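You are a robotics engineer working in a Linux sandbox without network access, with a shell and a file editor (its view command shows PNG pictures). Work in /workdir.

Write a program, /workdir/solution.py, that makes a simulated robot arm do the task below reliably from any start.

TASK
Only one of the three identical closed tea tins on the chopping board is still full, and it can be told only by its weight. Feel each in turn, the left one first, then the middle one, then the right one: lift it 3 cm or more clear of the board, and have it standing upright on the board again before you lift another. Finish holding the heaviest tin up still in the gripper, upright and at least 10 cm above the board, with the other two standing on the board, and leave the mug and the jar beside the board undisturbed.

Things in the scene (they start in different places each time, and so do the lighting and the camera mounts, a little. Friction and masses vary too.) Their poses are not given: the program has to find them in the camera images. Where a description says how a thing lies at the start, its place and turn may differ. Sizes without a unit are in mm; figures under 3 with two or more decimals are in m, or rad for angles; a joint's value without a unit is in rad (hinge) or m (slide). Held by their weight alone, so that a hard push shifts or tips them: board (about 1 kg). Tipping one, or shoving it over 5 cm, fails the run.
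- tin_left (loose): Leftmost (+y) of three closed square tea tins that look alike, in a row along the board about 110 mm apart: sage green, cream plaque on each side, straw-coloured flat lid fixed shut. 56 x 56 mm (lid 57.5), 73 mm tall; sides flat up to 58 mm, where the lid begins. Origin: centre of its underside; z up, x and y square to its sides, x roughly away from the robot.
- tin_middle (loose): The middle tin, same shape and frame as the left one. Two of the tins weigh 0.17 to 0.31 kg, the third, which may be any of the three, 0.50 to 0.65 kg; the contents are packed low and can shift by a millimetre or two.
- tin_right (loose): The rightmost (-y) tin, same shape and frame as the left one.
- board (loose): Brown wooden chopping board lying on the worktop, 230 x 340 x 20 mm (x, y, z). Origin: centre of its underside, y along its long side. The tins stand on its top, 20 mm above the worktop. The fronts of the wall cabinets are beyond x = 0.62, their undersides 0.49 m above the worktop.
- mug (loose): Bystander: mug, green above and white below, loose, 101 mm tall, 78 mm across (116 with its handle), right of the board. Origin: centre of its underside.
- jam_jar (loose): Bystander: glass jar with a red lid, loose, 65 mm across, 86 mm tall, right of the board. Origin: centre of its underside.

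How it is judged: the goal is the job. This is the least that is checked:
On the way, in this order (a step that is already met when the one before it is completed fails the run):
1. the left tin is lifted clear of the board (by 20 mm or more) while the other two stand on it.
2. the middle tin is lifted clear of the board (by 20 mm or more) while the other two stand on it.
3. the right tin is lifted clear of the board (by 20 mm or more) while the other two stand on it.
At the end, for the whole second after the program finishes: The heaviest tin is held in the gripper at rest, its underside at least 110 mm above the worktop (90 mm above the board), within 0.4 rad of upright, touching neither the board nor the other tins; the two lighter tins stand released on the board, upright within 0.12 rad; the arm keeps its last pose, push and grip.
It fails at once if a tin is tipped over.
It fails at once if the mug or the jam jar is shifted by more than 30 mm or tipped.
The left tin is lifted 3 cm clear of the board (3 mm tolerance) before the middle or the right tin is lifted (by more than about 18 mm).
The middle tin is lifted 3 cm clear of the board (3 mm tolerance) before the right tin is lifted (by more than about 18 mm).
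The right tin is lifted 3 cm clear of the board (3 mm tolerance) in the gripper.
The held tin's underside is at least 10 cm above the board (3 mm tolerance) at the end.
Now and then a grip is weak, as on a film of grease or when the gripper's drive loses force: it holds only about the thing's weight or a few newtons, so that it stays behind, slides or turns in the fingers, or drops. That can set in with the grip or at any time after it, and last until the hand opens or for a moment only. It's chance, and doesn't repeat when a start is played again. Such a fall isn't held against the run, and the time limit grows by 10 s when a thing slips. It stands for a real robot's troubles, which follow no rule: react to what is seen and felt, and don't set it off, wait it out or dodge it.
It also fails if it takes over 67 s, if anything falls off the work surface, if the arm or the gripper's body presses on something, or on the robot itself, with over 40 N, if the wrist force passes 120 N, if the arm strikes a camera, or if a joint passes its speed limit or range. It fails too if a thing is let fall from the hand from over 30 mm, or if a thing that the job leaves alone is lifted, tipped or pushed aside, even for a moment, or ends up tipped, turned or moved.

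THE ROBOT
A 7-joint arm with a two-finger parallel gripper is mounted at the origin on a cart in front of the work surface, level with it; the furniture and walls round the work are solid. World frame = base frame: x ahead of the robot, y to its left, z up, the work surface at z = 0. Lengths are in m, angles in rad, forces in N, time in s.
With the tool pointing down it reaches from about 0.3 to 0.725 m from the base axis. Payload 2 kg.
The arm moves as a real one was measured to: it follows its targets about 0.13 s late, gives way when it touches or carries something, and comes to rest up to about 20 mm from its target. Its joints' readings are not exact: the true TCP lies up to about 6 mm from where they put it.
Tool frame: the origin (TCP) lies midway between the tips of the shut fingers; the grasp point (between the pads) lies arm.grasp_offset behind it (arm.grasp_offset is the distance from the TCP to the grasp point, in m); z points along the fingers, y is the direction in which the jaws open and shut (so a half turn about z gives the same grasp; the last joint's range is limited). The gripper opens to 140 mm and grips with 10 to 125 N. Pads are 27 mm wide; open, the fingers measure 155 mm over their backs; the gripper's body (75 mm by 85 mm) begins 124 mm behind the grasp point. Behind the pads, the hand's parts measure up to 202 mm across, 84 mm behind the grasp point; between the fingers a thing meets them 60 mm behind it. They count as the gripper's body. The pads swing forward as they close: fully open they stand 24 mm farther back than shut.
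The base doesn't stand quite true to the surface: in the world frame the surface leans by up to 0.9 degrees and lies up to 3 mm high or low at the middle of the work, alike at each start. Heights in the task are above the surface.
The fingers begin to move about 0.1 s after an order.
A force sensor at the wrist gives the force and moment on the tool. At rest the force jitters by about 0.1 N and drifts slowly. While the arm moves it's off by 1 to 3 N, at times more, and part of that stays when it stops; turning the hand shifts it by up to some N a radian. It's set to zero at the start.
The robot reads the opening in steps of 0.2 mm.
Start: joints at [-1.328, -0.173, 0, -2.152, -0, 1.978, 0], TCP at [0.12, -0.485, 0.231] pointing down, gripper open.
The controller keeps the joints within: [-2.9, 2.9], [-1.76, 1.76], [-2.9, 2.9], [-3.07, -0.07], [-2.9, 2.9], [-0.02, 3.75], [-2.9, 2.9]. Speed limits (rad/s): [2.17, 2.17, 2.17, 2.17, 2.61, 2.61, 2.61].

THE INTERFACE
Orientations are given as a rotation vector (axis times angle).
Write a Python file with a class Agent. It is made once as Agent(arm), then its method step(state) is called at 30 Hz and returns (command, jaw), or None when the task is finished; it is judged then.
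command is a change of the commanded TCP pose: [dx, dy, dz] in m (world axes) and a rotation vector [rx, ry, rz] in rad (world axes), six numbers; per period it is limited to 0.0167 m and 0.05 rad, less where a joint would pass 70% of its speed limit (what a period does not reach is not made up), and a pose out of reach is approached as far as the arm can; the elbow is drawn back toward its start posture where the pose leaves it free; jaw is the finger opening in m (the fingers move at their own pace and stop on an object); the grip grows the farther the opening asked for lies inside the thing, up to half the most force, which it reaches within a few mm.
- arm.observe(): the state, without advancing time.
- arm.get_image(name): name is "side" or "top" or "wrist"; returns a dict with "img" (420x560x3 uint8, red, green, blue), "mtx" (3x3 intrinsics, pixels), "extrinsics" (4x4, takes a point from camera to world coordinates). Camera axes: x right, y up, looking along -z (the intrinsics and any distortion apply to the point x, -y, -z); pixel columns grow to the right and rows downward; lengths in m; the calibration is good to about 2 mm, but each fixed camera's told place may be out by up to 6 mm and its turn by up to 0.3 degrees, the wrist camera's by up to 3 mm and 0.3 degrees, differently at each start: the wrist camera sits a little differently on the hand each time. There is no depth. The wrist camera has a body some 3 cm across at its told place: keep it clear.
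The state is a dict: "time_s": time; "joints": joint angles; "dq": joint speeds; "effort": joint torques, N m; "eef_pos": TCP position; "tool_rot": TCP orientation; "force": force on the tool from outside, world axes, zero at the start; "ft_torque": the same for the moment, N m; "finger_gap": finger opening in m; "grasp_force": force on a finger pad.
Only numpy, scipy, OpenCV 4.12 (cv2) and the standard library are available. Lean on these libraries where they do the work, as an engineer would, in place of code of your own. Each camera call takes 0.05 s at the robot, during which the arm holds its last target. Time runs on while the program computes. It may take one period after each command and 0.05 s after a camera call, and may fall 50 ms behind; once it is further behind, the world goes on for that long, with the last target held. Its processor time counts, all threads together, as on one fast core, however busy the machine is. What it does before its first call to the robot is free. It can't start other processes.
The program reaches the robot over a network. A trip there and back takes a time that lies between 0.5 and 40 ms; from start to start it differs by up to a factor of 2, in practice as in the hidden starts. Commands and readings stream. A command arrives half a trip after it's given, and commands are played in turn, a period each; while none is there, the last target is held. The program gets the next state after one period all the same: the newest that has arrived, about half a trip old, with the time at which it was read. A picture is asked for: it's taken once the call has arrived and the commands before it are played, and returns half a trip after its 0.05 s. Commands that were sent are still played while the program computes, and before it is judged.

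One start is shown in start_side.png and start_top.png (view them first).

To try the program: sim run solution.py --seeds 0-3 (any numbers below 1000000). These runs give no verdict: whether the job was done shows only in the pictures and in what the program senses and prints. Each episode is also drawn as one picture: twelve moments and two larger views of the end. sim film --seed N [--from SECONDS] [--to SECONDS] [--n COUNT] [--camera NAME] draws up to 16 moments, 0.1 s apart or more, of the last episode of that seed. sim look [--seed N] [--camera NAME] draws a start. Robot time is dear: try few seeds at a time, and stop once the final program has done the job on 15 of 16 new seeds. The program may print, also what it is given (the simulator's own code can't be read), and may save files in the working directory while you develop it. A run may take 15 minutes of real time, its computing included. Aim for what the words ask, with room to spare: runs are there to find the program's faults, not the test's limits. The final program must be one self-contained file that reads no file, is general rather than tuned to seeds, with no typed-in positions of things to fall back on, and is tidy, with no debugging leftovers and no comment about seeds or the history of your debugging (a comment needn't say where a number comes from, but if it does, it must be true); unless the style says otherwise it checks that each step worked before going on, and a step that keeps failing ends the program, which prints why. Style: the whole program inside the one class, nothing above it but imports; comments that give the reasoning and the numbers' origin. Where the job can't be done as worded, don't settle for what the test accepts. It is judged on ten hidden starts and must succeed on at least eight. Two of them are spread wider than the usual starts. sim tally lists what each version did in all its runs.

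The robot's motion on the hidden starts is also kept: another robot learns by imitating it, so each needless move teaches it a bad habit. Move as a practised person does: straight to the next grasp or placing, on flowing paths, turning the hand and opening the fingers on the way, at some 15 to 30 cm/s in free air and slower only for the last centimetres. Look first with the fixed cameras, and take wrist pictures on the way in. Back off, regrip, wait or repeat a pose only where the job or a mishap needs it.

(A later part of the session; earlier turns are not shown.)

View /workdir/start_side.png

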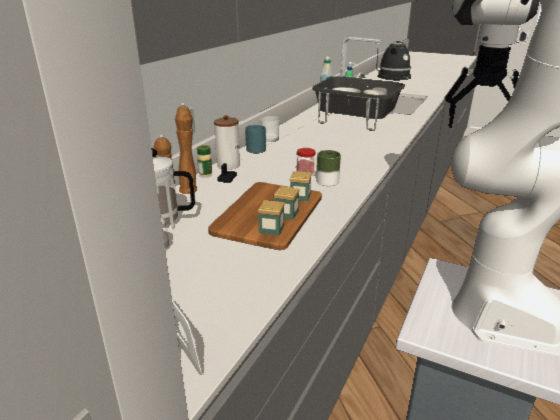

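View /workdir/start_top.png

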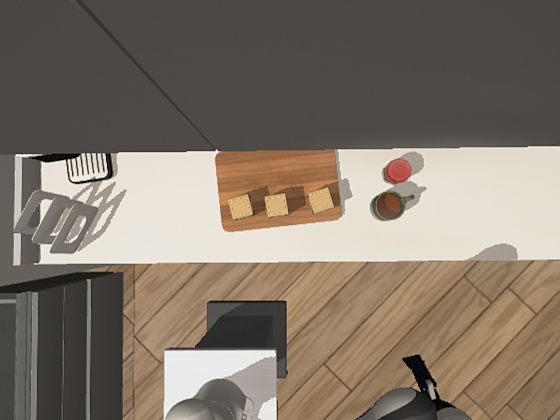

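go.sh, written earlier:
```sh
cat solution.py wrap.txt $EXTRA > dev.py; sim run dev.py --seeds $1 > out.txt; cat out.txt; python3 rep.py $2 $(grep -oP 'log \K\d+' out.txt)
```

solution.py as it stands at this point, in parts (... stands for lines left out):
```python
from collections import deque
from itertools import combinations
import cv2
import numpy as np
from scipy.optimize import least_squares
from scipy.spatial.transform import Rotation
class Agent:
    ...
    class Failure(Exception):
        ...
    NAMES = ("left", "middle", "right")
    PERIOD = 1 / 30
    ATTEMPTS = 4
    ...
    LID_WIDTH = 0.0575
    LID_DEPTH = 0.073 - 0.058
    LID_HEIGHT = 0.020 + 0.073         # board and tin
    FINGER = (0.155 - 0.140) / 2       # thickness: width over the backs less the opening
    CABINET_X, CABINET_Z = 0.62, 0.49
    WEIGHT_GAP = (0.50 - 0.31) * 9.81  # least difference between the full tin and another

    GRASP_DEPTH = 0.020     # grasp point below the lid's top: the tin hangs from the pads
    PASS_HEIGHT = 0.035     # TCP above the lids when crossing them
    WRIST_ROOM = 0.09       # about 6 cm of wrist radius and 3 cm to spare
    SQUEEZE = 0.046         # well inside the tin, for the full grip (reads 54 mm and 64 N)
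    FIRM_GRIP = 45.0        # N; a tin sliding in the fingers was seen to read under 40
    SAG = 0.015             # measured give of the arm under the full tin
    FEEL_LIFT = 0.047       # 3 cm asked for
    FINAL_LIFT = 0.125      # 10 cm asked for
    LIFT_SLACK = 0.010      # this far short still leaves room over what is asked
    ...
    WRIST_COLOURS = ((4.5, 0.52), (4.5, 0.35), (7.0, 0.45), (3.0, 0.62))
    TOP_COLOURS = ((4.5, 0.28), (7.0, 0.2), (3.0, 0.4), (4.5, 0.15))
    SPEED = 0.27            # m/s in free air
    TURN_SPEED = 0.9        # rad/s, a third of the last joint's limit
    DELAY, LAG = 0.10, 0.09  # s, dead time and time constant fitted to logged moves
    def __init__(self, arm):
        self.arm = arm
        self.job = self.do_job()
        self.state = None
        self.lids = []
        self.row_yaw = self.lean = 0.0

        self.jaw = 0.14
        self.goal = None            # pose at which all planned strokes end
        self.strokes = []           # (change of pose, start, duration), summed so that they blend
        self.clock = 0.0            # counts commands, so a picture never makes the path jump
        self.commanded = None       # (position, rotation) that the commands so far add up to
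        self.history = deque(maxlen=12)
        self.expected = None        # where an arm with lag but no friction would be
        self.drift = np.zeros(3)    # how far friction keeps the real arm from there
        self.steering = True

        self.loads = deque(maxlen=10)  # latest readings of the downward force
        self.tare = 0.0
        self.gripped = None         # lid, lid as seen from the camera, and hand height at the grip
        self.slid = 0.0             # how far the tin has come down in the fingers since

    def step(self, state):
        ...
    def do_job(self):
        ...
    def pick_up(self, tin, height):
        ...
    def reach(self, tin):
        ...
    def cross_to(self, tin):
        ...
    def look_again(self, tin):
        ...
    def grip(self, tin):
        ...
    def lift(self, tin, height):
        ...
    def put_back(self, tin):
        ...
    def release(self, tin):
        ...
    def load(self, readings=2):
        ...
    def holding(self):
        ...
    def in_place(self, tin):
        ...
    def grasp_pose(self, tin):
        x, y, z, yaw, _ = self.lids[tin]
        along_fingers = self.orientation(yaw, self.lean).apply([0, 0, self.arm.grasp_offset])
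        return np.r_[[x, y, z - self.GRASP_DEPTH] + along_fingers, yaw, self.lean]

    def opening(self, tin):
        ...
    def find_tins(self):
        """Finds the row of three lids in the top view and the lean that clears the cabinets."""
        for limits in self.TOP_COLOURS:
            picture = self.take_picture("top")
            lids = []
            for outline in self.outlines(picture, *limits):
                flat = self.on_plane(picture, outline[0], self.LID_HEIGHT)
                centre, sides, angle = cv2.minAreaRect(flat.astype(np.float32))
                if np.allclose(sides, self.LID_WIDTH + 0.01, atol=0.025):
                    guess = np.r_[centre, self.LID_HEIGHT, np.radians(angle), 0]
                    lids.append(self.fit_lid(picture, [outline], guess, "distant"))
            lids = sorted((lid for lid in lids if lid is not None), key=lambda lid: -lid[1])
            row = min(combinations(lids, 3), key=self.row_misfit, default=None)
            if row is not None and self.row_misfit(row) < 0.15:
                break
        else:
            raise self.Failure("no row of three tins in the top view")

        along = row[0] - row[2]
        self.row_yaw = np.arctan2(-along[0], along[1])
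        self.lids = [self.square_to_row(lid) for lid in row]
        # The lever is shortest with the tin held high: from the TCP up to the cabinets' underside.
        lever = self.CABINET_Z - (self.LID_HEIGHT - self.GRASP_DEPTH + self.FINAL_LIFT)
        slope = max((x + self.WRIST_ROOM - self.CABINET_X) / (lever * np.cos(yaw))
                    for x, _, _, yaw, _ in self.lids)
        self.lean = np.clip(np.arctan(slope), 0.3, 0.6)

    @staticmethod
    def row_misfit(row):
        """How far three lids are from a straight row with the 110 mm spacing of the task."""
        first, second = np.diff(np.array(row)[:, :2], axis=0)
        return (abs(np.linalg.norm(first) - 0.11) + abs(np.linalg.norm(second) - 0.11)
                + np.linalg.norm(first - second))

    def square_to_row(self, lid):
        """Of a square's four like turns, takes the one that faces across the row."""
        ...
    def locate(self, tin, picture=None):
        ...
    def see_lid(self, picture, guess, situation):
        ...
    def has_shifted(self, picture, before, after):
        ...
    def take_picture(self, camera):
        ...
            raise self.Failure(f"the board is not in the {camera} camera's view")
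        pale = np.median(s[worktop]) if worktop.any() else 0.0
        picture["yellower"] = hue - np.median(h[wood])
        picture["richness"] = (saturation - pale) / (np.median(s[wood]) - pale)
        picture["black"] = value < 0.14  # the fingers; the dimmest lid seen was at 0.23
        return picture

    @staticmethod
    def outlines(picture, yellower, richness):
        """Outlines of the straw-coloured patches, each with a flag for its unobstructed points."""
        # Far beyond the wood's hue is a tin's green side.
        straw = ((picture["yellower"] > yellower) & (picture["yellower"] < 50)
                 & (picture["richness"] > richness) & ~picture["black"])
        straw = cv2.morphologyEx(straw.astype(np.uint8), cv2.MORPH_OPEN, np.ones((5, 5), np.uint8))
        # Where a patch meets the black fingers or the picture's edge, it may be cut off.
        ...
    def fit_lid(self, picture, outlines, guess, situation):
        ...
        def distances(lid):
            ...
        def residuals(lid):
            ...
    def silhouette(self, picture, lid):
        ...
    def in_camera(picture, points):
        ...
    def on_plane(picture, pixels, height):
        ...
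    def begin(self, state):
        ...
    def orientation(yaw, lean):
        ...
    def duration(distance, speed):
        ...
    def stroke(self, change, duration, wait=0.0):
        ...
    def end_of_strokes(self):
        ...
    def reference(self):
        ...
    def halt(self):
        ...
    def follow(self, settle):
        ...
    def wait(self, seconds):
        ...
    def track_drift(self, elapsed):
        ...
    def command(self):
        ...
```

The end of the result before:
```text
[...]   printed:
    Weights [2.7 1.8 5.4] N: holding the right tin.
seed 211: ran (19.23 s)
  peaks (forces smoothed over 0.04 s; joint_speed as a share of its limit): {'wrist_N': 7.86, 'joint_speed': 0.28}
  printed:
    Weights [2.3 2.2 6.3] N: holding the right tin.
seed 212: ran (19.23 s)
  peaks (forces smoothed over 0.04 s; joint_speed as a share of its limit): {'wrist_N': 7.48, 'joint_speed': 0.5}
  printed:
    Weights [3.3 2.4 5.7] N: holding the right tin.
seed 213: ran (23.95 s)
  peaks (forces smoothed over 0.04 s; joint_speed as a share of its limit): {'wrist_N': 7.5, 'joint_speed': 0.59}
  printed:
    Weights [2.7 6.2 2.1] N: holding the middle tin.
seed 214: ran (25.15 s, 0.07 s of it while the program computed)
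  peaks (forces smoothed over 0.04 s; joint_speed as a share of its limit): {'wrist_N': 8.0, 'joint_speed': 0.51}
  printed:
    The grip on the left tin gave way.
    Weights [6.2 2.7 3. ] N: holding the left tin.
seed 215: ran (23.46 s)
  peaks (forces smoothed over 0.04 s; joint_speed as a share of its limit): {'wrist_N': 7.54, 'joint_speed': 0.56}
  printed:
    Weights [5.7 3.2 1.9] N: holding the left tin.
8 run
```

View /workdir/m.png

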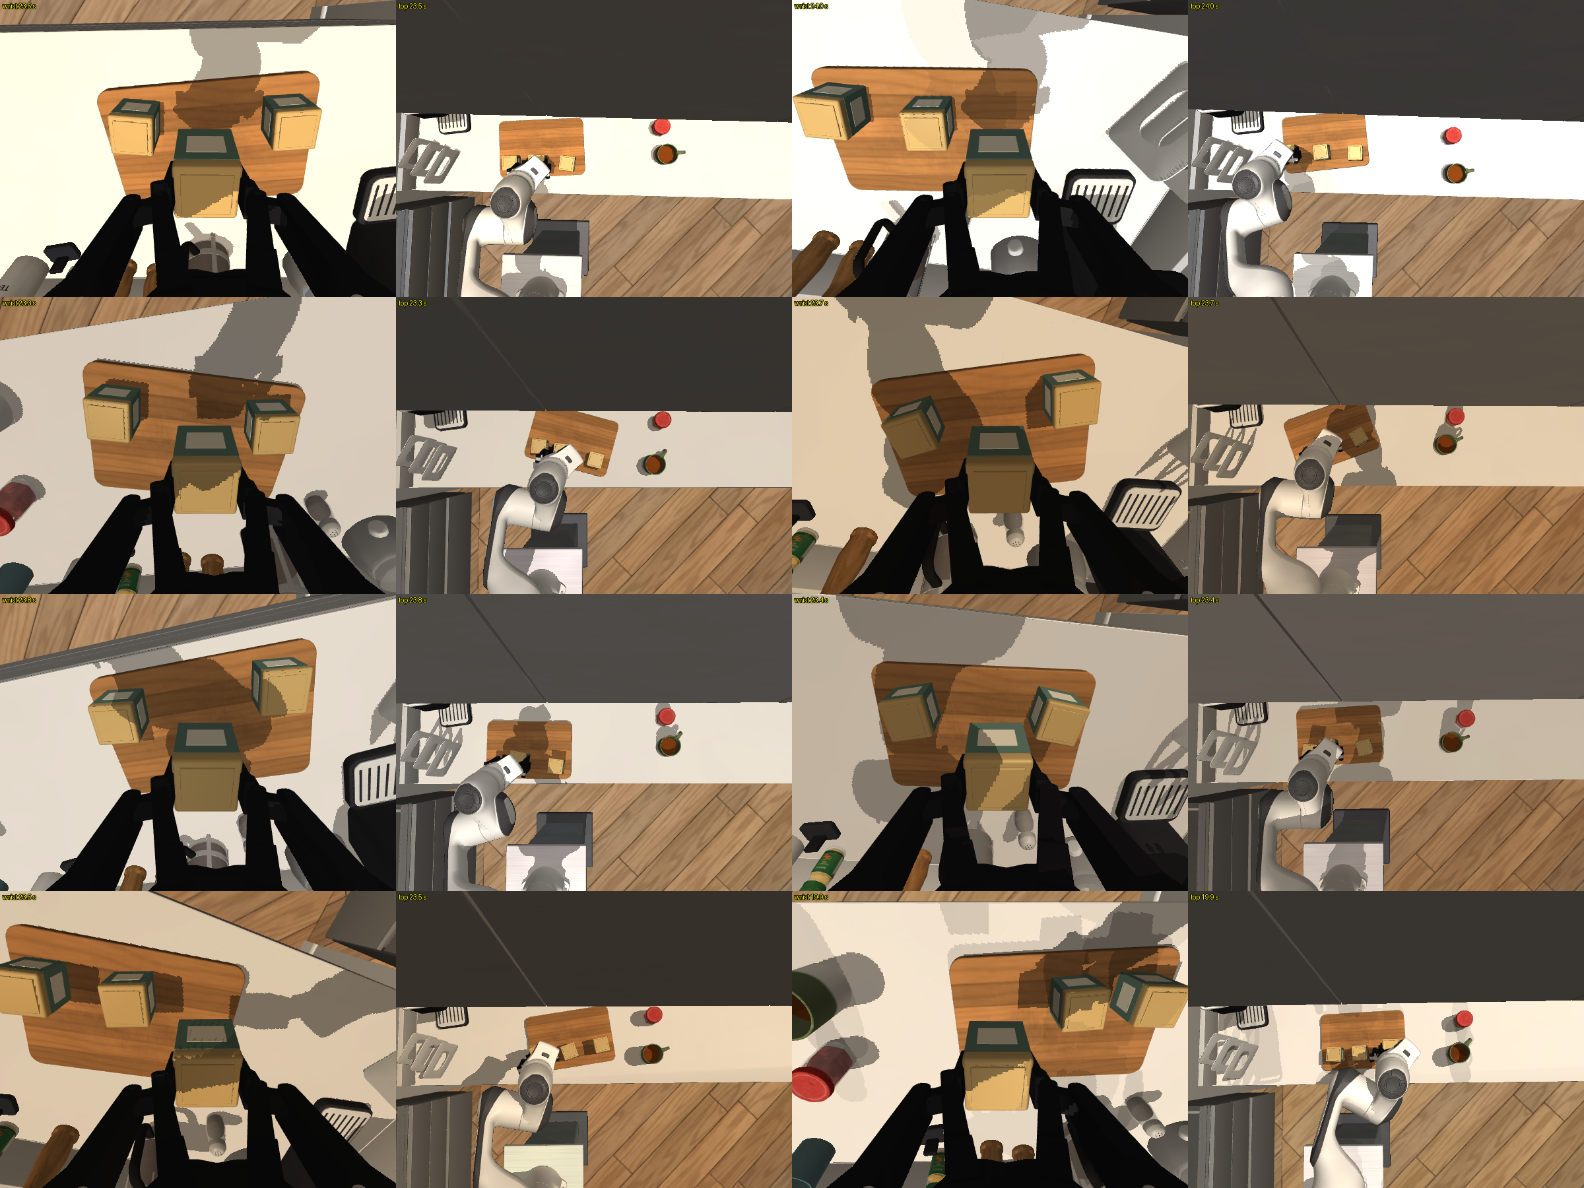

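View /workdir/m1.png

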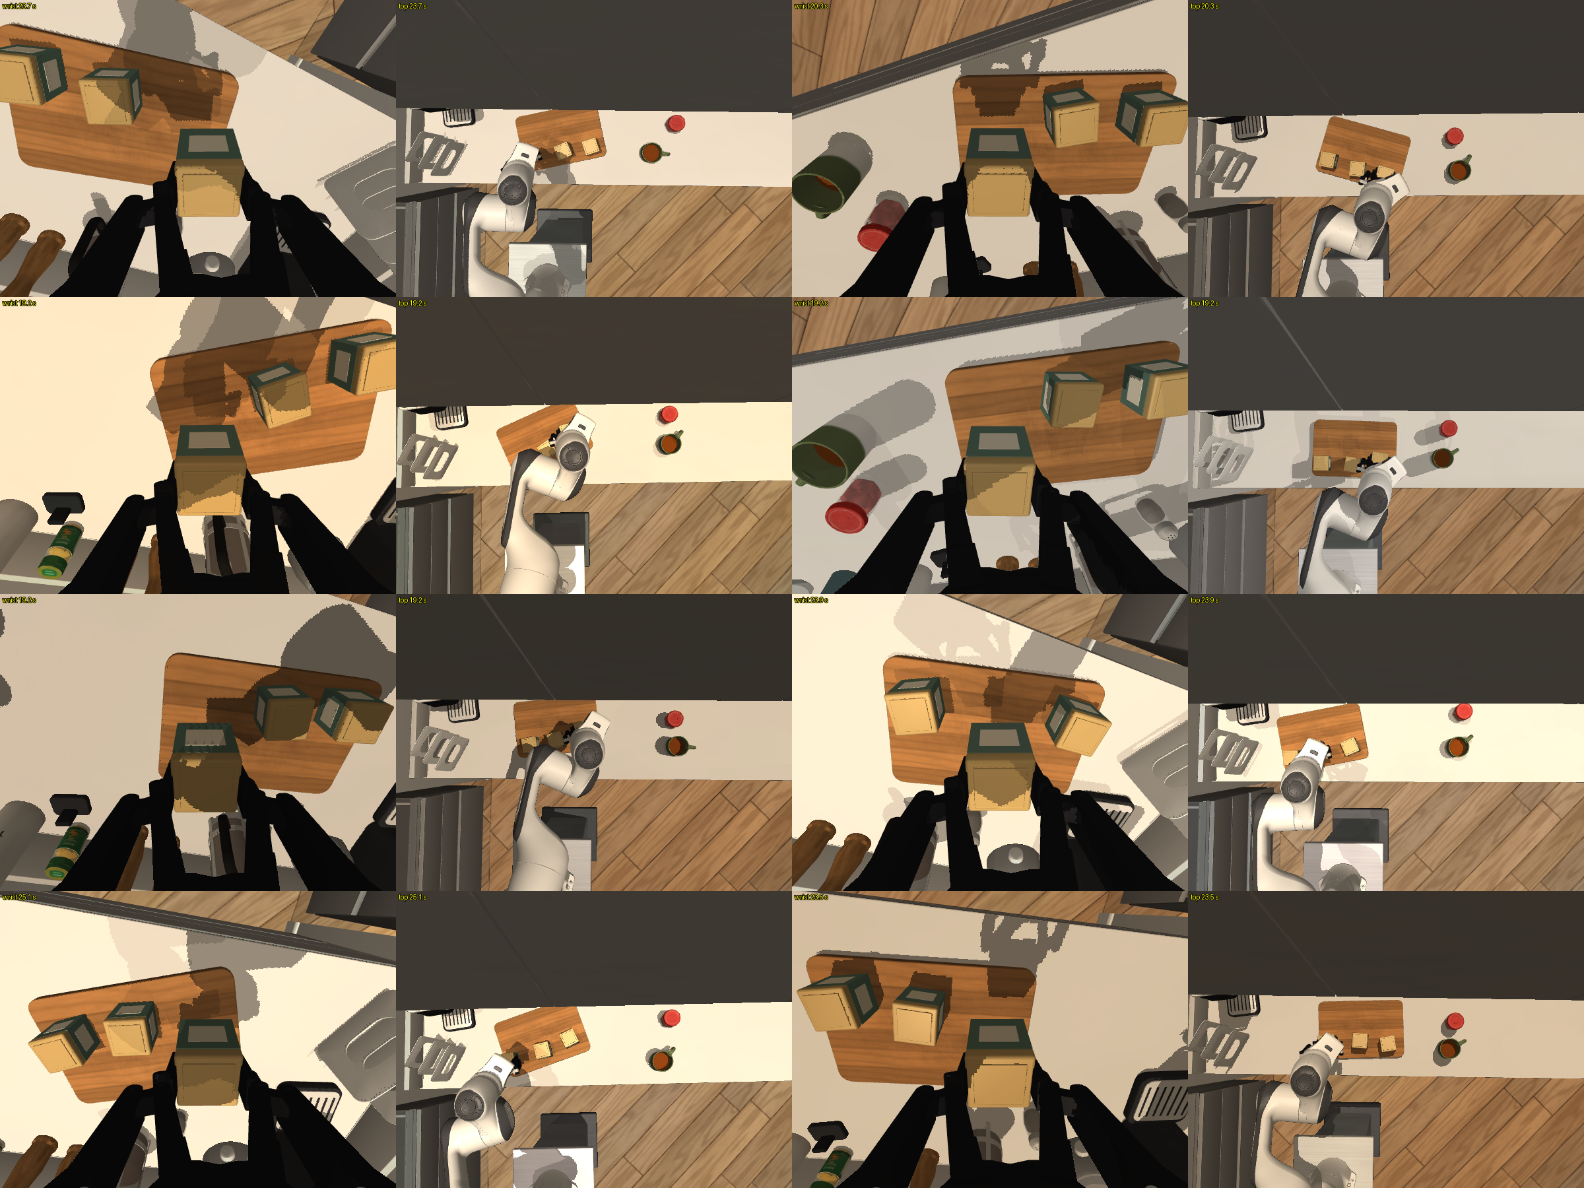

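```bash
cd /workdir; sim film --seed 210 --from 19 --to 19.2 --n 1 --camera top; sim film --seed 210 --from 19 --to 19.2 --n 1 --camera side; python3 - <<'E'
import cv2,glob,numpy as np
a=cv2.imread(glob.glob('pics/film_*_210.png')[-1]); b=cv2.imread(glob.glob('pics/film_*_212.png')[-1])
print(sorted(glob.glob('pics/part*')))
cv2.imwrite('m.png',cv2.resize(np.hstack([a[675+130:675+330,780:980],b[675+130:675+330,780:980]]),None,fx=4,fy=4))
E
```

View /workdir/m.png

```text
picture: /workdir/pics/part_1_210.png
picture: /workdir/pics/part_2_210.png
['pics/part_0_1.png', 'pics/part_1_210.png', 'pics/part_2_210.png']
```

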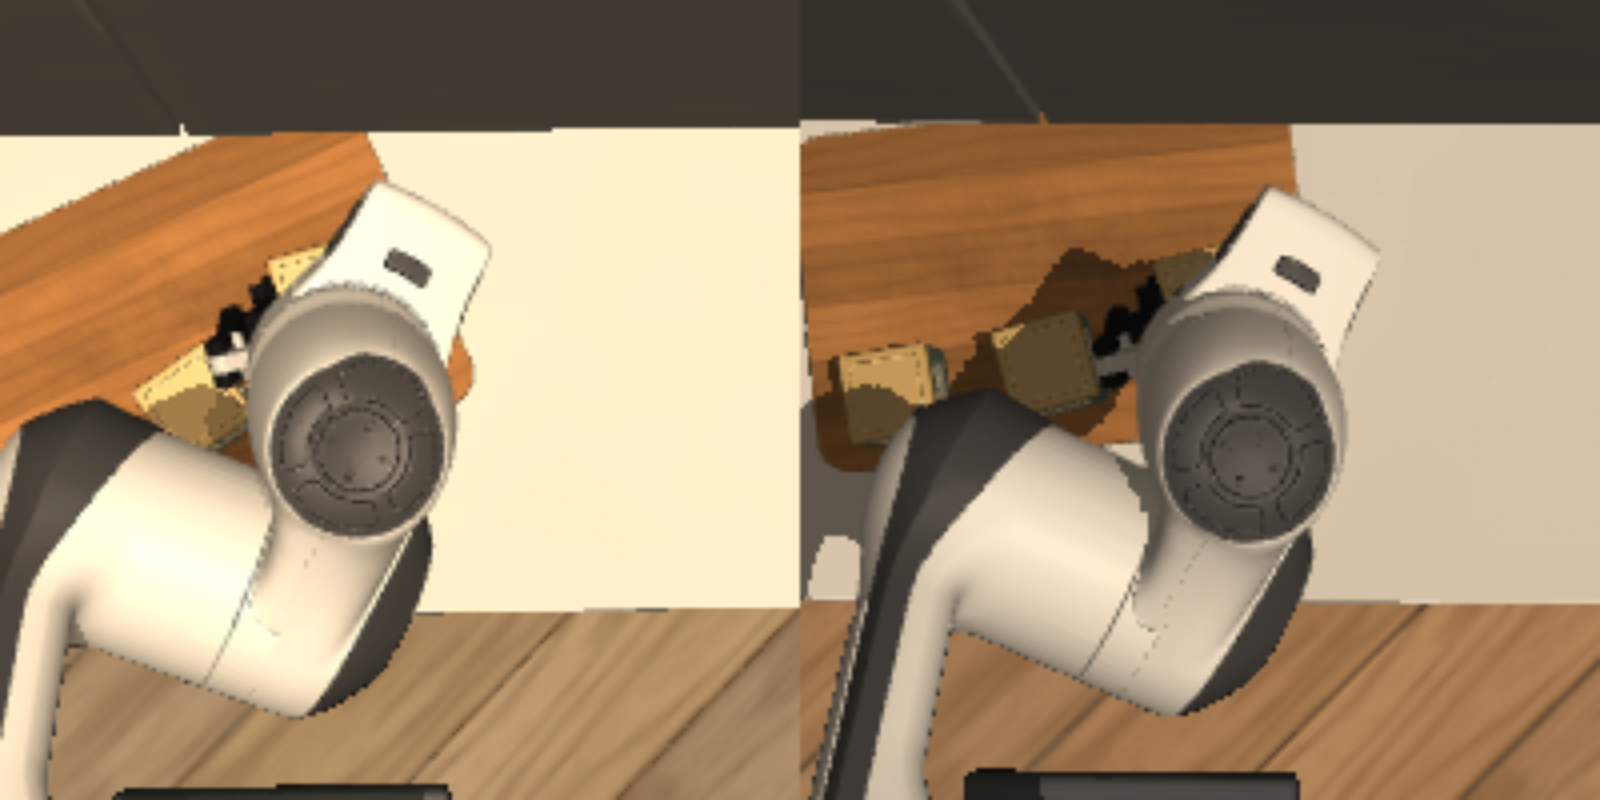

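```bash
cd /workdir; sed -i 's/    WRIST_ROOM = 0.09 .*/    WRIST_ROOM = 0.12       # a lug on the last link stands about 9 cm off the axis; 3 cm to spare/' solution.py; grep -n "WRIST_ROOM =" solution.py
cat > inj2.txt <<'E'

Logged=Agent
class Agent(Logged):
    def find_tins(s):
        super().find_tins(); print('lean',s.lean,np.array(s.lids)[:,0]); s.lean=.5
E
EXTRA=inj2.txt bash go.sh 0 | grep -v drawn; sim run solution.py --seeds 210 | grep -v drawn; python3 - <<'E'
import cv2,glob,os,numpy as np
f=lambda s:cv2.imread(max(glob.glob(f'pics/film_*_{s}.png'),key=os.path.getmtime))[675:]
cv2.imwrite('m.png',np.vstack([f(0),f(210)]))
E
```

View /workdir/m.png

```text
39:    WRIST_ROOM = 0.12       # a lug on the last link stands about 9 cm off the axis; 3 cm to spare
seed 0: ran (25.64 s)
  peaks (forces smoothed over 0.04 s; joint_speed as a share of its limit): {'wrist_N': 7.22, 'joint_speed': 0.67}
  printed:
    lean 0.32059570057562464 [0.59327213 0.54587142 0.5042008 ]
    Weights [2.1 5.5 2.7] N: holding the middle tin.
    log 1005167724
1 run
== 1005167724 T 24.3 fits failed [] maxcpu 0.016 maxdt 0.10
   2.79 reach      0 entry [-2.6 -7.9] maxlat 7.9 end [  1.4   3.8 -23.5]
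   4.06 grip       0 tare 2.09
   4.36 lift       0 w 2.09 rise 52
   6.81 release    0 peak -0.5 after 0.1 v 14
   7.04 cross_to   1 exit dev [15.1 11.6]
   8.13 reach      1 entry [-5.  -5.8] maxlat 7.4 end [ -1.1  -0.2 -21.4]
   9.36 grip       1 tare 2.10
   9.66 lift       1 w 5.50 rise 43
  12.12 release    1 peak -1.1 after 0.2 v 19
  12.36 cross_to   2 exit dev [15.   3.9]
  13.48 reach      2 entry [-5.5  3.5] maxlat 3.5 end [  0.   -1.3 -21.8]
  14.78 grip       2 tare 2.31
  15.07 lift       2 w 2.70 rise 48
  17.53 release    2 peak -0.7 after 0.2 v 15
  17.77 cross_to   1 exit dev [19.7  5.8]
  18.90 reach      1 entry [-6.8 -9.9] maxlat 11.8 end [  7.    4.  -20.6]
  21.12 grip       1 tare 1.80
  21.43 lift       1 w 6.26 rise 120
   inhand [0.3, 0.4, 0.3, 0.9, 0.9] z [92 92 93 93 88 93 91 92 92]
seed 210: ran (20.9 s)
  peaks (forces smoothed over 0.04 s; joint_speed as a share of its limit): {'wrist_N': 8.33, 'joint_speed': 0.47}
  printed:
    The grip on the middle tin gave way.
    Weights [2.7 1.9 5.6] N: holding the right tin.
1 run
```

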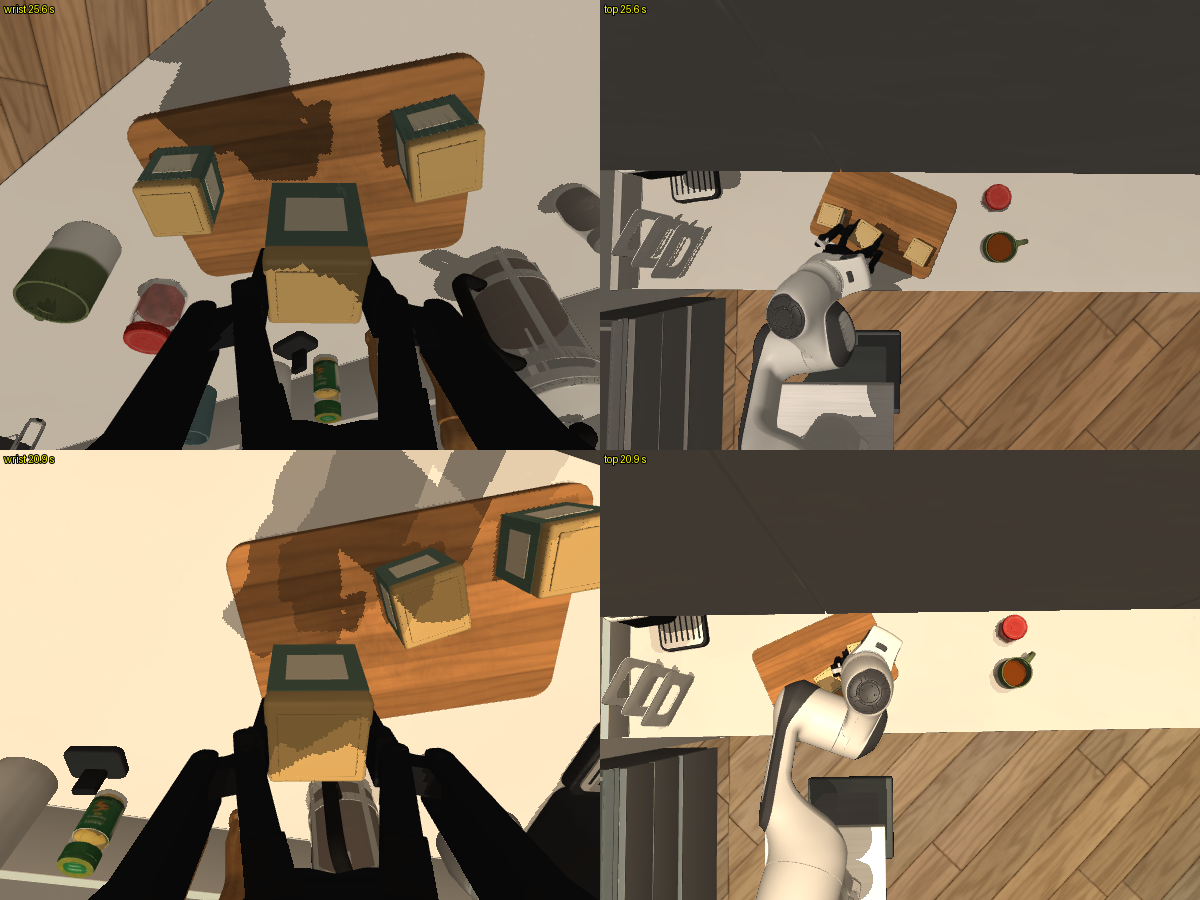

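```bash
cd /workdir; python3 - <<'E'
s=open('/workdir/solution.py').read()
def rep(a,b):
    global s
    assert s.count(a)==1,a
    s=s.replace(a,b)
rep('''    WRIST_ROOM = 0.12       # a lug on the last link stands about 9 cm off the axis; 3 cm to spare
''','''    WRIST, LUG = 0.06, 0.095  # radius of the wrist and of a lug on it, judged from top views
''')
rep("self.row_yaw = self.lean = 0.0","self.row_yaw = 0.0")
a=s.index("        # The lever is shortest"); b=s.index("\n    @staticmethod\n    def row_misfit")
s=s[:a]+s[b:]
rep("Finds the row of three lids in the top view and the lean that clears the cabinets.","Finds the row of three lids in the top view, in order from left to right.")
rep('''        along_fingers = self.orientation(yaw, self.lean).apply([0, 0, self.arm.grasp_offset])
        return np.r_[[x, y, z - self.GRASP_DEPTH] + along_fingers, yaw, self.lean]
''','''        lean = self.lean_at(x, yaw)
        along_fingers = self.orientation(yaw, lean).apply([0, 0, self.arm.grasp_offset])
        return np.r_[[x, y, z - self.GRASP_DEPTH] + along_fingers, yaw, lean]

    def lean_at(self, x, yaw):
        """The lean that keeps the wrist 3 cm from the cabinets over a tin at `x`.

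        0.3 rad does for nearly every place, so the hand keeps that much from tin to tin. It
        leans no more than it must beyond that, as the arm then follows its path less closely.
        """
        bulge = max(self.WRIST, self.LUG * np.cos(yaw - np.pi / 4))  # the lug is 45 degrees right
        # The lever is shortest with the tin held high: from the TCP up to the cabinets' underside.
        lever = self.CABINET_Z - (self.LID_HEIGHT - self.GRASP_DEPTH + self.FINAL_LIFT)
        overhang = x + bulge + 0.03 - self.CABINET_X
        return np.clip(np.arctan2(overhang, lever * np.cos(yaw)), 0.3, 0.6)
''')
open('/workdir/solution.py','w').write(s)
from solution import Agent
A=Agent(None)
print([[round(float(A.lean_at(x,y)),2) for y in(-.6,0,.45,.7)] for x in(.5,.58,.6,.63)])
E
grep -n "self.lean\b" solution.py; sim run solution.py --seeds 300-307 | grep -v drawn;  sim run solution.py --seeds 308-315 | grep -v drawn
python3 - <<'E'
import cv2,glob,numpy as np
for n,r in (('m',range(300,308)),('m1',range(308,316))):
    o=[cv2.resize(cv2.imread(glob.glob(f'pics/film_*_{s}.png')[-1])[675:],None,fx=.66,fy=.66) for s in r]
    cv2.imwrite(n+'.png',np.vstack([np.hstack(o[i:i+2]) for i in range(0,8,2)]))
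E
```

View /workdir/m.png

View /workdir/m1.png

```text
[[0.3, 0.3, 0.3, 0.3], [0.3, 0.3, 0.3, 0.36], [0.3, 0.3, 0.36, 0.44], [0.39, 0.35, 0.46, 0.54]]
seed 300: ran (18.98 s)
  peaks (forces smoothed over 0.04 s; joint_speed as a share of its limit): {'wrist_N': 8.14, 'joint_speed': 0.27}
  printed:
    Weights [2.2 3.1 6.1] N: holding the right tin.
seed 301: ran (13.73 s)
  peaks (forces smoothed over 0.04 s; joint_speed as a share of its limit): {'wrist_N': 7.81, 'joint_speed': 0.27}
  printed:
    The grip on the left tin gave way.
    The grip on the left tin gave way.
    The left tin moved in the fingers.
    The left tin moved in the fingers.
    Giving up: could not pick up the left tin.
seed 302: ran (24.22 s)
  peaks (forces smoothed over 0.04 s; joint_speed as a share of its limit): {'wrist_N': 6.92, 'joint_speed': 0.44}
  printed:
    The middle tin moved in the fingers.
    The middle tin moved in the fingers.
    The middle tin moved in the fingers.
    The middle tin moved in the fingers.
    Giving up: could not pick up the middle tin.
seed 303: ran (23.7 s)
  peaks (forces smoothed over 0.04 s; joint_speed as a share of its limit): {'wrist_N': 7.45, 'joint_speed': 0.5}
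  printed:
    Weights [5.4 1.9 2.7] N: holding the left tin.
seed 304: ran (19.32 s)
  peaks (forces smoothed over 0.04 s; joint_speed as a share of its limit): {'wrist_N': 7.99, 'joint_speed': 0.52}
  printed:
    Weights [2.1 2.7 6.5] N: holding the right tin.
seed 305: ran (23.46 s)
  peaks (forces smoothed over 0.04 s; joint_speed as a share of its limit): {'wrist_N': 7.29, 'joint_speed': 0.28}
  printed:
    Weights [1.9 5.3 2.7] N: holding the middle tin.
seed 306: ran (24.02 s)
  peaks (forces smoothed over 0.04 s; joint_speed as a share of its limit): {'wrist_N': 8.05, 'joint_speed': 0.52}
  printed:
    The grip on the middle tin gave way.
    Weights [2.6 6.  2.8] N: holding the middle tin.
seed 307: ran (23.12 s)
  peaks (forces smoothed over 0.04 s; joint_speed as a share of its limit): {'wrist_N': 7.73, 'joint_speed': 0.28}
  printed:
    Weights [2.7 6.  1.9] N: holding the middle tin.
8 run
seed 308: ran (23.33 s)
  peaks (forces smoothed over 0.04 s; joint_speed as a share of its limit): {'wrist_N': 7.28, 'joint_speed': 0.55}
  printed:
    Weights [1.9 5.3 2.5] N: holding the middle tin.
seed 309: ran (23.51 s)
  peaks (forces smoothed over 0.04 s; joint_speed as a share of its limit): {'wrist_N': 7.11, 'joint_speed': 0.56}
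  printed:
    Weights [5.5 2.8 2.3] N: holding the left tin.
seed 310: ran (25.03 s)
  peaks (forces smoothed over 0.04 s; joint_speed as a share of its limit): {'wrist_N': 7.95, 'joint_speed': 0.28}
  printed:
    The grip on the right tin gave way.
    Weights [6.2 2.6 1.9] N: holding the left tin.
seed 311: ran (19.62 s)
  peaks (forces smoothed over 0.04 s; joint_speed as a share of its limit): {'wrist_N': 7.95, 'joint_speed': 0.56}
  printed:
    Weights [2.5 2.4 6.2] N: holding the right tin.
seed 312: ran (23.45 s)
  peaks (forces smoothed over 0.04 s; joint_speed as a share of its limit): {'wrist_N': 7.22, 'joint_speed': 0.33}
  printed:
    Weights [3.  5.6 2. ] N: holding the middle tin.
seed 313: ran (24.22 s)
  peaks (forces smoothed over 0.04 s; joint_speed as a share of its limit): {'wrist_N': 7.66, 'joint_speed': 0.58}
  printed:
    The grip on the middle tin gave way.
    Weights [2.3 5.9 2.5] N: holding the middle tin.
seed 314: ran (23.27 s)
  peaks (forces smoothed over 0.04 s; joint_speed as a share of its limit): {'wrist_N': 7.76, 'joint_speed': 0.51}
  printed:
    Weights [2.2 5.9 2.3] N: holding the middle tin.
seed 315: ran (24.14 s)
  peaks (forces smoothed over 0.04 s; joint_speed as a share of its limit): {'wrist_N': 7.93, 'joint_speed': 0.31}
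  printed:
    Weights [6.2 2.  2.4] N: holding the left tin.
8 run
```

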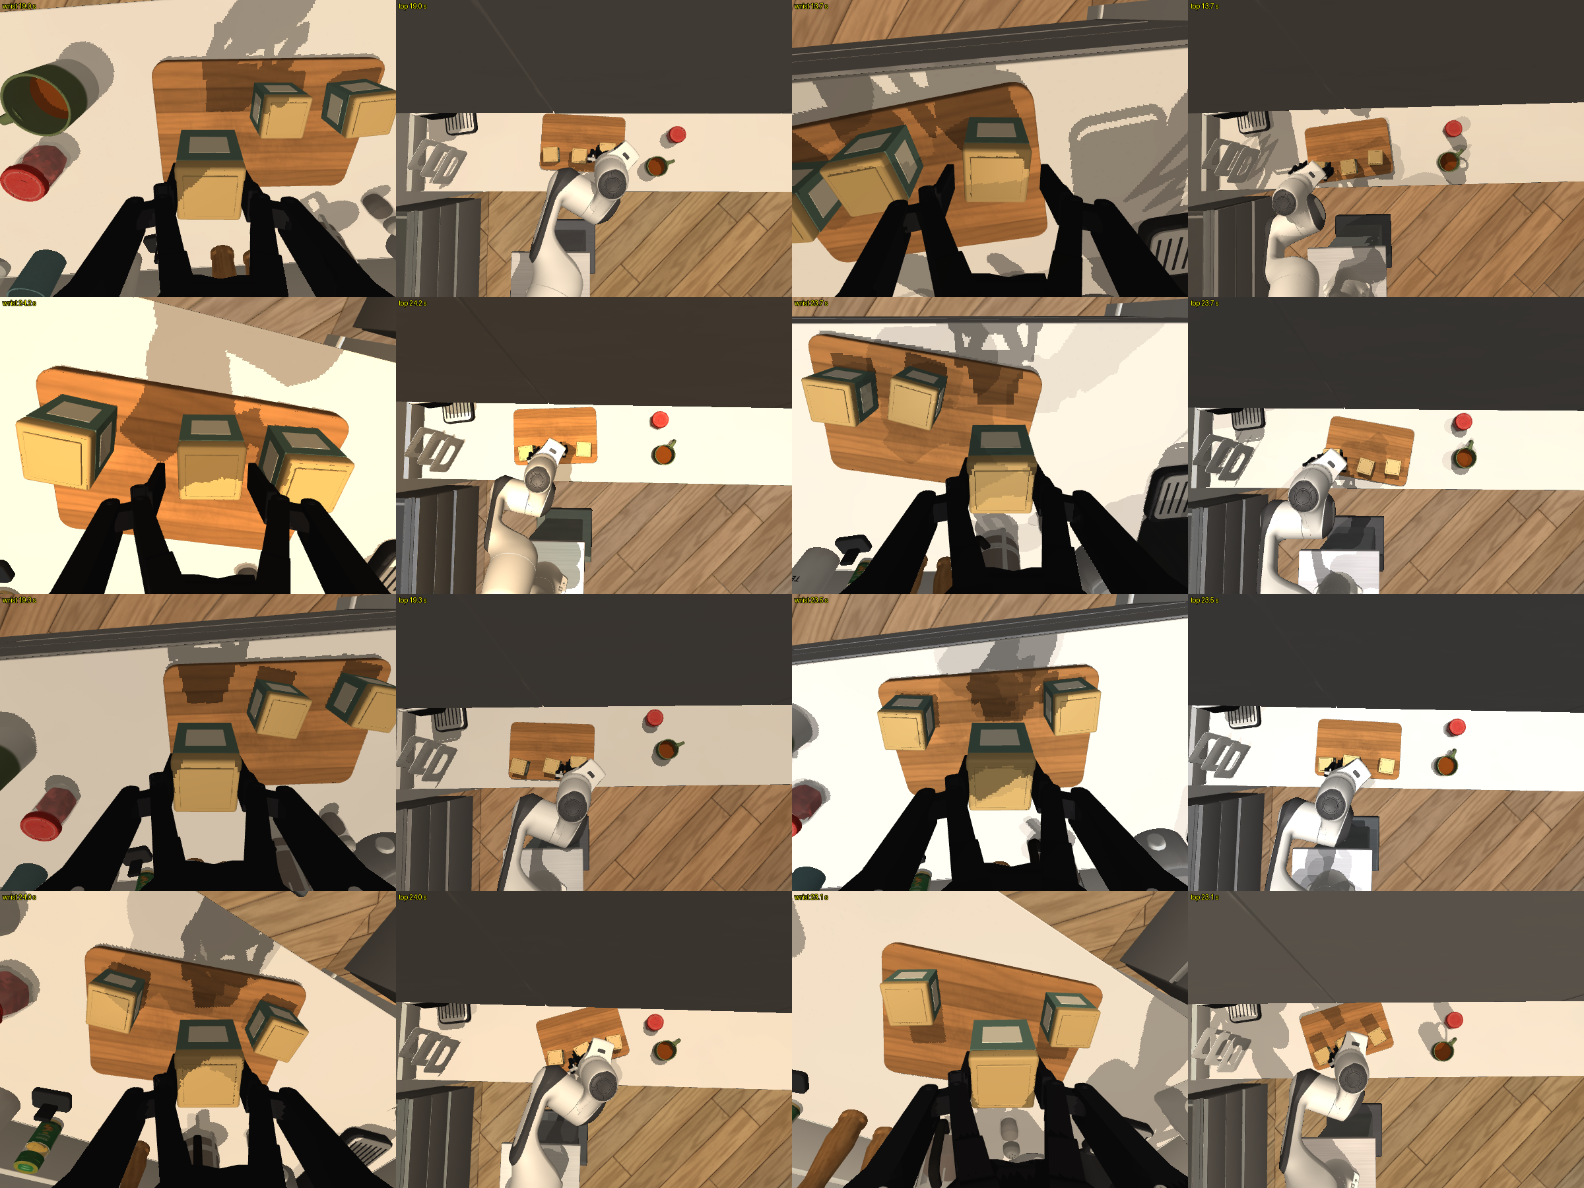

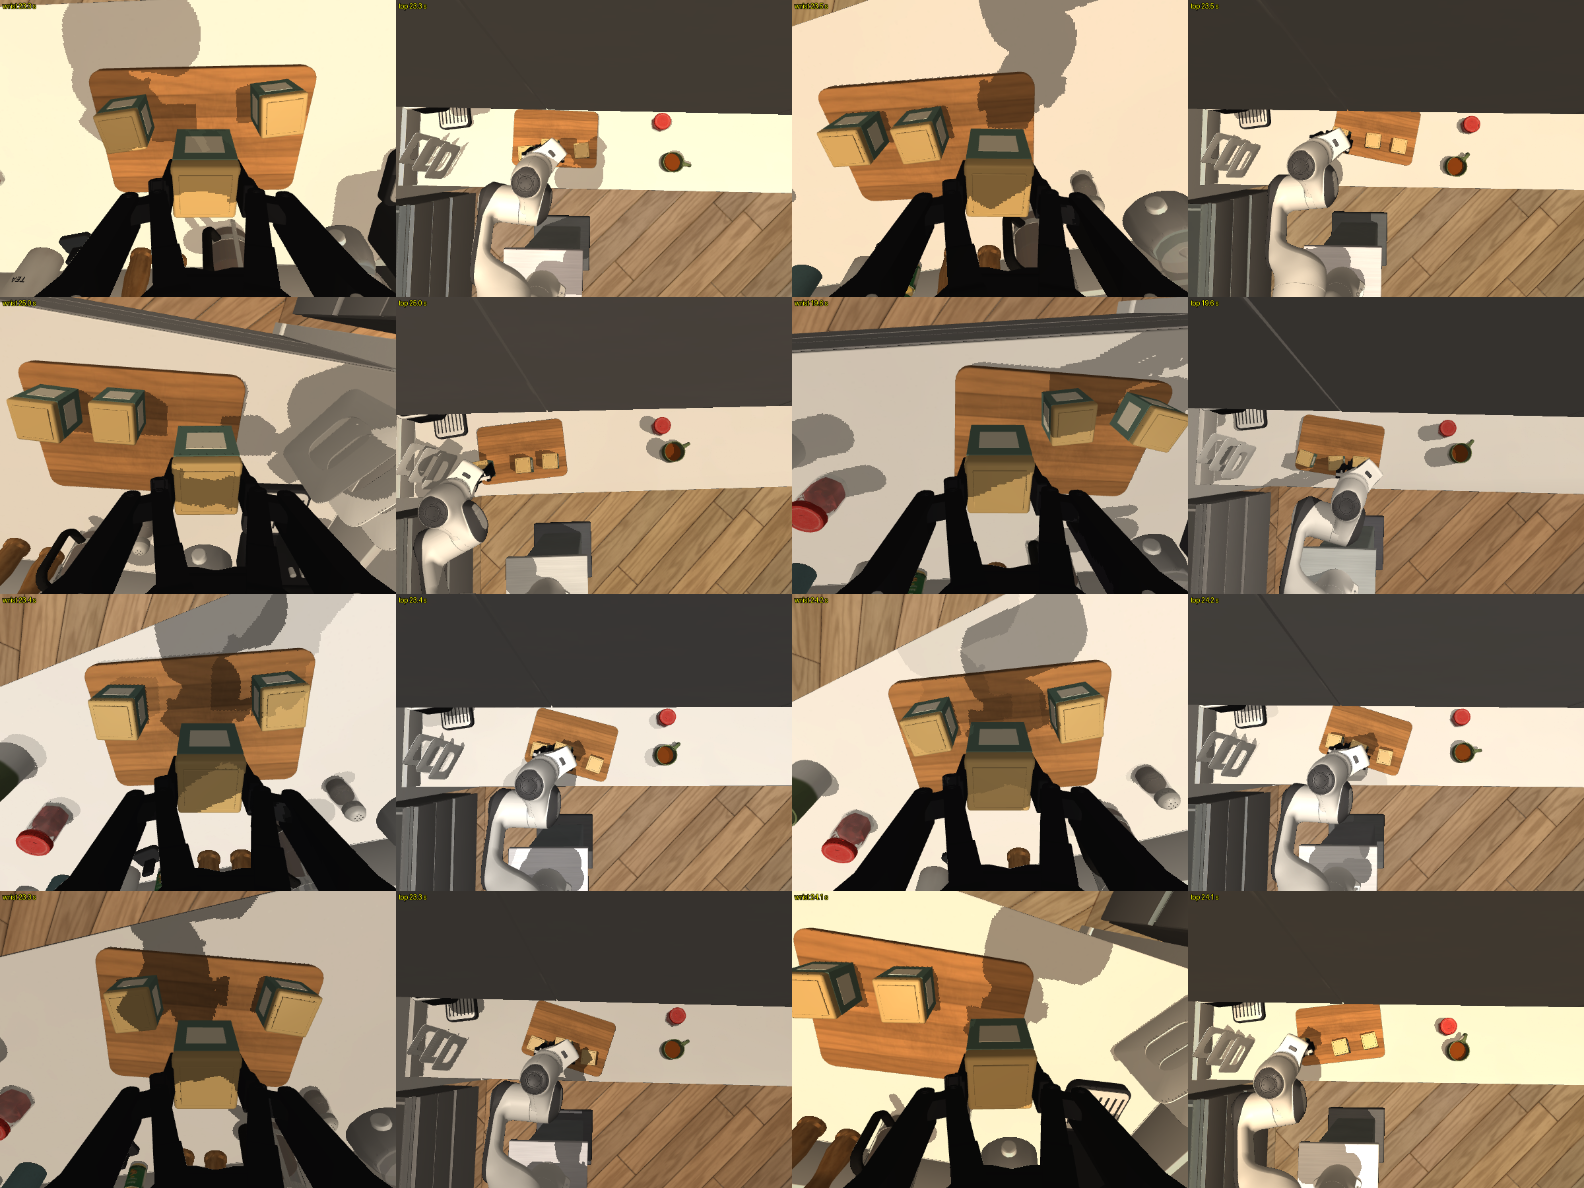

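```bash
cd /workdir; bash go.sh 301-302 -v | grep -v drawn
```

```text
seed 301: ran (13.62 s)
  peaks (forces smoothed over 0.04 s; joint_speed as a share of its limit): {'wrist_N': 7.7, 'joint_speed': 0.54}
  printed:
    No firm grip on the middle tin.
    No firm grip on the middle tin.
    No firm grip on the middle tin.
    No firm grip on the middle tin.
    Giving up: could not pick up the middle tin.
    log 1324556672
seed 302: ran (24.22 s)
  peaks (forces smoothed over 0.04 s; joint_speed as a share of its limit): {'wrist_N': 6.92, 'joint_speed': 0.44}
  printed:
    The middle tin moved in the fingers.
    The middle tin moved in the fingers.
    The middle tin moved in the fingers.
    The middle tin moved in the fingers.
    Giving up: could not pick up the middle tin.
    log 1333818691
2 run
== 1324556672 T 12.3 fits failed [(2, 'held'), (2, 'held'), (2, 'held'), (3, 'held'), (3, 'held'), (3, 'held'), (4, 'standing'), (4, 'standing'), (4, 'standing'), (5, 'standing'), (5, 'standing'), (5, 'standing'), (6, 'held'), (6, 'held'), (6, 'held'), (6, 'held'), (7, 'standing'), (7, 'standing'), (7, 'standing'), (8, 'held'), (8, 'held'), (8, 'held'), (8, 'held'), (9, 'standing'), (9, 'standing'), (9, 'standing'), (10, 'held'), (10, 'held'), (10, 'held'), (10, 'held'), (11, 'standing'), (11, 'standing'), (11, 'standing'), (12, 'held'), (12, 'held'), (12, 'held'), (12, 'held'), (13, 'standing'), (13, 'standing'), (13, 'standing')] maxcpu 0.020 maxdt 0.09
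   0.00 cross_to   0 
   2.76 reach      0 entry [0.5 0.2] maxlat 3.8 end [  0.4  -1.2 -21.7]
   4.18 grip       0 tare -0.37
   4.48 lift       0 w 6.32 rise 46
   5.93 put_back   0 
   7.07 release    0 peak -0.3 after 0.5 v 22
   7.30 cross_to   1 exit dev [ 9.9 -0.7]
   8.46 reach      1 entry [-0.7  0.7] maxlat 4.8 end [ -4.6   2.4 -21.8]
   9.72 grip       1 tare 0.09
  10.02 release    1 peak 1.3 after -0.2 v -26
  10.31 grip       1 tare 0.00
  10.67 release    1 peak 3.1 after -0.4 v -25
  10.96 grip       1 tare -0.20
  11.32 release    1 peak 2.5 after -0.2 v -24
  11.61 grip       1 tare -0.33
  11.97 release    1 peak 0.3 after -0.1 v -22
  12.26 end        None 
   inhand [3.9] z [87 87 90 97 91 91 92 92]
   pic 0 0.0 distant (array([472.1, -34.7,  93. ,   7.6,   0. ]), array([-0.1,  2.1,  0. , -0.6,  0. ]))
   pic 0 0.0 distant (array([478.5,  80.4,  93. ,  86.3,   0. ]), array([ 0.5,  1. ,  0. , -2.4,  0. ]))
   pic 0 0.0 distant (array([ 505.7, -138.7,   93. ,   89.8,    0. ]), array([ 0.6, -0.7,  0. ,  1.2,  0. ]))
   pic 1 2.8 standing (array([489.6,  91.2,  86.8,  -5.3,  -0. ]), array([11. , 10.7, -6.2, -1.6, -0. ]))
   pic 2 4.5 held None
   pic 2 4.5 held None
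   pic 2 4.5 held None
   pic 2 4.5 held (array([487.6,  89.8,  94. ,  -3.3,   4.1]), array([-1.9, -1.4,  7.2,  2. ,  4.1]))
   pic 3 5.8 held None
   pic 3 5.8 held None
   pic 3 5.8 held None
   pic 3 5.8 held (array([490.4,  91.7, 136.6,  -5.5,   1.7]), array([ 1.8,  0.2, -3.4, -2.2, -2.4]))
   pic 3 5.8 standing (array([484.5, -27.9,  87. ,   7.4,  -0. ]), array([12.4,  6.8, -6.1, -0.2, -0. ]))
   pic 4 7.3 standing None
   pic 4 7.3 standing None
   pic 4 7.3 standing None
   pic 4 7.3 standing (array([484.6,  89.5,  89.6,  -3.5,   0. ]), array([-3. , -0.2, -4.3, -0.2, -4.1]))
   pic 5 8.5 standing None
   pic 5 8.5 standing None
   pic 5 8.5 standing None
   pic 5 8.5 standing (array([476.6, -24.1,  96.7,   5.7,  -0. ]), array([-7.9,  3.7,  9.8, -1.7, -0. ]))
   pic 6 10.0 held None
   pic 6 10.0 held None
   pic 6 10.0 held None
   pic 6 10.0 held None
   pic 7 10.3 standing None
   pic 7 10.3 standing None
   pic 7 10.3 standing None
   pic 7 10.3 standing (array([483.8, -21.7,  91. ,   6.1,   0. ]), array([ 7.2,  2.5, -5.7,  0.5,  0. ]))
   pic 8 10.7 held None
   pic 8 10.7 held None
   pic 8 10.7 held None
   pic 8 10.7 held None
   pic 9 11.0 standing None
   pic 9 11.0 standing None
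   pic 9 11.0 standing None
   pic 9 11.0 standing (array([484.7, -20.2,  91.1,   5.6,   0. ]), array([ 0.9,  1.4,  0.1, -0.6,  0. ]))
   pic 10 11.3 held None
   pic 10 11.3 held None
   pic 10 11.3 held None
   pic 10 11.3 held None
   pic 11 11.6 standing None
   pic 11 11.6 standing None
   pic 11 11.6 standing None
   pic 11 11.6 standing (array([485. , -19.6,  91.7,   4.8,   0. ]), array([ 0.3,  0.7,  0.6, -0.8,  0. ]))
   pic 12 12.0 held None
   pic 12 12.0 held None
   pic 12 12.0 held None
   pic 12 12.0 held None
   pic 13 12.3 standing None
   pic 13 12.3 standing None
   pic 13 12.3 standing None
   pic 13 12.3 standing (array([485.6, -19.7,  91.8,   4.5,   0. ]), array([ 0.6, -0.1,  0. , -0.2,  0. ]))
== 1333818691 T 22.9 fits failed [(6, 'held'), (6, 'held'), (7, 'held'), (7, 'held'), (7, 'held'), (7, 'held'), (9, 'held'), (9, 'held'), (10, 'held'), (10, 'held'), (10, 'held'), (10, 'held'), (13, 'held'), (13, 'held'), (14, 'held'), (14, 'held'), (14, 'held'), (14, 'held'), (16, 'held'), (16, 'held'), (17, 'held'), (17, 'held'), (17, 'held'), (17, 'held')] maxcpu 0.016 maxdt 0.10
   0.00 cross_to   0 
   2.79 reach      0 entry [ 1.  -1.3] maxlat 1.4 end [  0.5   0.7 -22.2]
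   4.12 grip       0 tare -0.02
   4.42 lift       0 w 2.54 rise 54
   5.88 put_back   0 
   6.84 release    0 peak -0.3 after -0.8 v 21
   7.08 cross_to   1 exit dev [ 8.7 -2.8]
   8.10 reach      1 entry [-2.2  1.2] maxlat 1.5 end [ -0.7   1.5 -23.3]
   9.32 grip       1 tare 0.02
   9.62 lift       1 w 5.32 rise 48
  11.09 put_back   1 
  12.03 release    1 peak -0.9 after -0.6 v 23
  12.26 grip       1 tare -0.42
  12.62 lift       1 w 5.54 rise 48
  14.03 put_back   1 
  14.97 release    1 peak -1.6 after 0.1 v 23
  15.20 cross_to   1 exit dev [9.7 1. ]
  15.86 reach      1 entry [-7.3 -0.5] maxlat 2.9 end [ -4.1  -0.6 -22.1]
  17.09 grip       1 tare -0.02
  17.39 lift       1 w 5.27 rise 47
  18.85 put_back   1 
  19.78 release    1 peak -0.6 after -0.5 v 24
  19.98 grip       1 tare 0.05
  20.31 lift       1 w 5.19 rise 48
  21.73 put_back   1 
  22.66 release    1 peak -1.6 after 0.0 v 23
  22.86 end        None 
   inhand [1.0] z [91 91 90 91 91 90 91 91 90]
   pic 0 0.0 distant (array([518.1,  64.3,  93. ,   7.6,   0. ]), array([1.1, 3.3, 0. , 5.5, 0. ]))
   pic 0 0.0 distant (array([ 532.7, -154.5,   93. ,    0.3,    0. ]), array([ 0.9,  0. ,  0. , -0.9,  0. ]))
   pic 0 0.0 distant (array([537.9, -29.2,  93. ,  11.7,   0. ]), array([ 0.1,  0.9,  0. , -2. ,  0. ]))
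   pic 1 2.8 standing (array([517.7,  73.6,  91.4,   7.5,   0. ]), array([-0.4,  9.3, -1.6, -0.1,  0. ]))
   pic 2 4.4 held (array([518. ,  75.4,  94.1,   8.4,   3.3]), array([0.3, 1.8, 2.7, 1. , 3.3]))
   pic 3 5.8 held (array([521. ,  73.1, 148.5,   8.9,   3.6]), array([-0.4, -0.6,  0.7,  0.5,  0.3]))
   pic 3 5.8 standing (array([538.5, -20.9,  91.2,  13.9,   0. ]), array([ 0.6,  8.3, -1.8,  2.2,  0. ]))
   pic 4 7.1 standing (array([515.3,  75.5,  90. ,   8.3,   0. ]), array([-2.7,  0.2, -4.1, -0.1, -3.3]))
   pic 5 8.1 standing (array([537.9, -20. ,  91.2,  13.8,   0. ]), array([-0.6,  0.9, -0.1, -0.1,  0. ]))
   pic 6 9.6 held None
   pic 6 9.6 held None
   pic 6 9.6 held (array([541.3, -15.8,  90.9,  13.5,   2.9]), array([ 3.4,  4.2, -0.3, -0.3,  2.9]))
   pic 7 11.0 held None
   pic 7 11.0 held None
   pic 7 11.0 held None
   pic 7 11.0 held None
   pic 8 12.3 standing (array([535. , -15.7,  90.6,  14.5,  -0. ]), array([-6.3,  0.1, -0.2,  1. , -2.9]))
   pic 9 12.6 held None
   pic 9 12.6 held None
   pic 9 12.6 held (array([536.6, -16.1,  89.9,  14.4,   1. ]), array([ 1.7, -0.4, -0.8, -0.1,  1. ]))
   pic 10 13.9 held None
   pic 10 13.9 held None
   pic 10 13.9 held None
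   pic 10 13.9 held None
   pic 11 15.2 standing (array([529.1, -17.8,  90.4,  13.1,   0. ]), array([-7.5, -1.7,  0.5, -1.3, -1. ]))
   pic 12 15.9 standing (array([527.9, -17.8,  90.9,  12.9,   0. ]), array([-1.2,  0. ,  0.5, -0.1,  0. ]))
   pic 13 17.4 held None
   pic 13 17.4 held None
   pic 13 17.4 held (array([528.4, -16.5,  93.1,  13.6,   2.6]), array([0.5, 1.3, 2.2, 0.6, 2.6]))
   pic 14 18.8 held None
   pic 14 18.8 held None
   pic 14 18.8 held None
   pic 14 18.8 held None
   pic 15 20.0 standing (array([526.3, -16.3,  90.5,  13.3,   0. ]), array([-2.1,  0.2, -2.6, -0.3, -2.6]))
   pic 16 20.3 held None
   pic 16 20.3 held None
   pic 16 20.3 held (array([529.1, -17.2,  89. ,  11.6,   0.5]), array([ 2.8, -0.9, -1.5, -1.7,  0.5]))
   pic 17 21.6 held None
   pic 17 21.6 held None
   pic 17 21.6 held None
   pic 17 21.6 held None
   pic 18 22.9 standing (array([520.9, -16.5,  90.1,  12.3,   0. ]), array([-8.2,  0.8,  1.1,  0.7, -0.5]))
```

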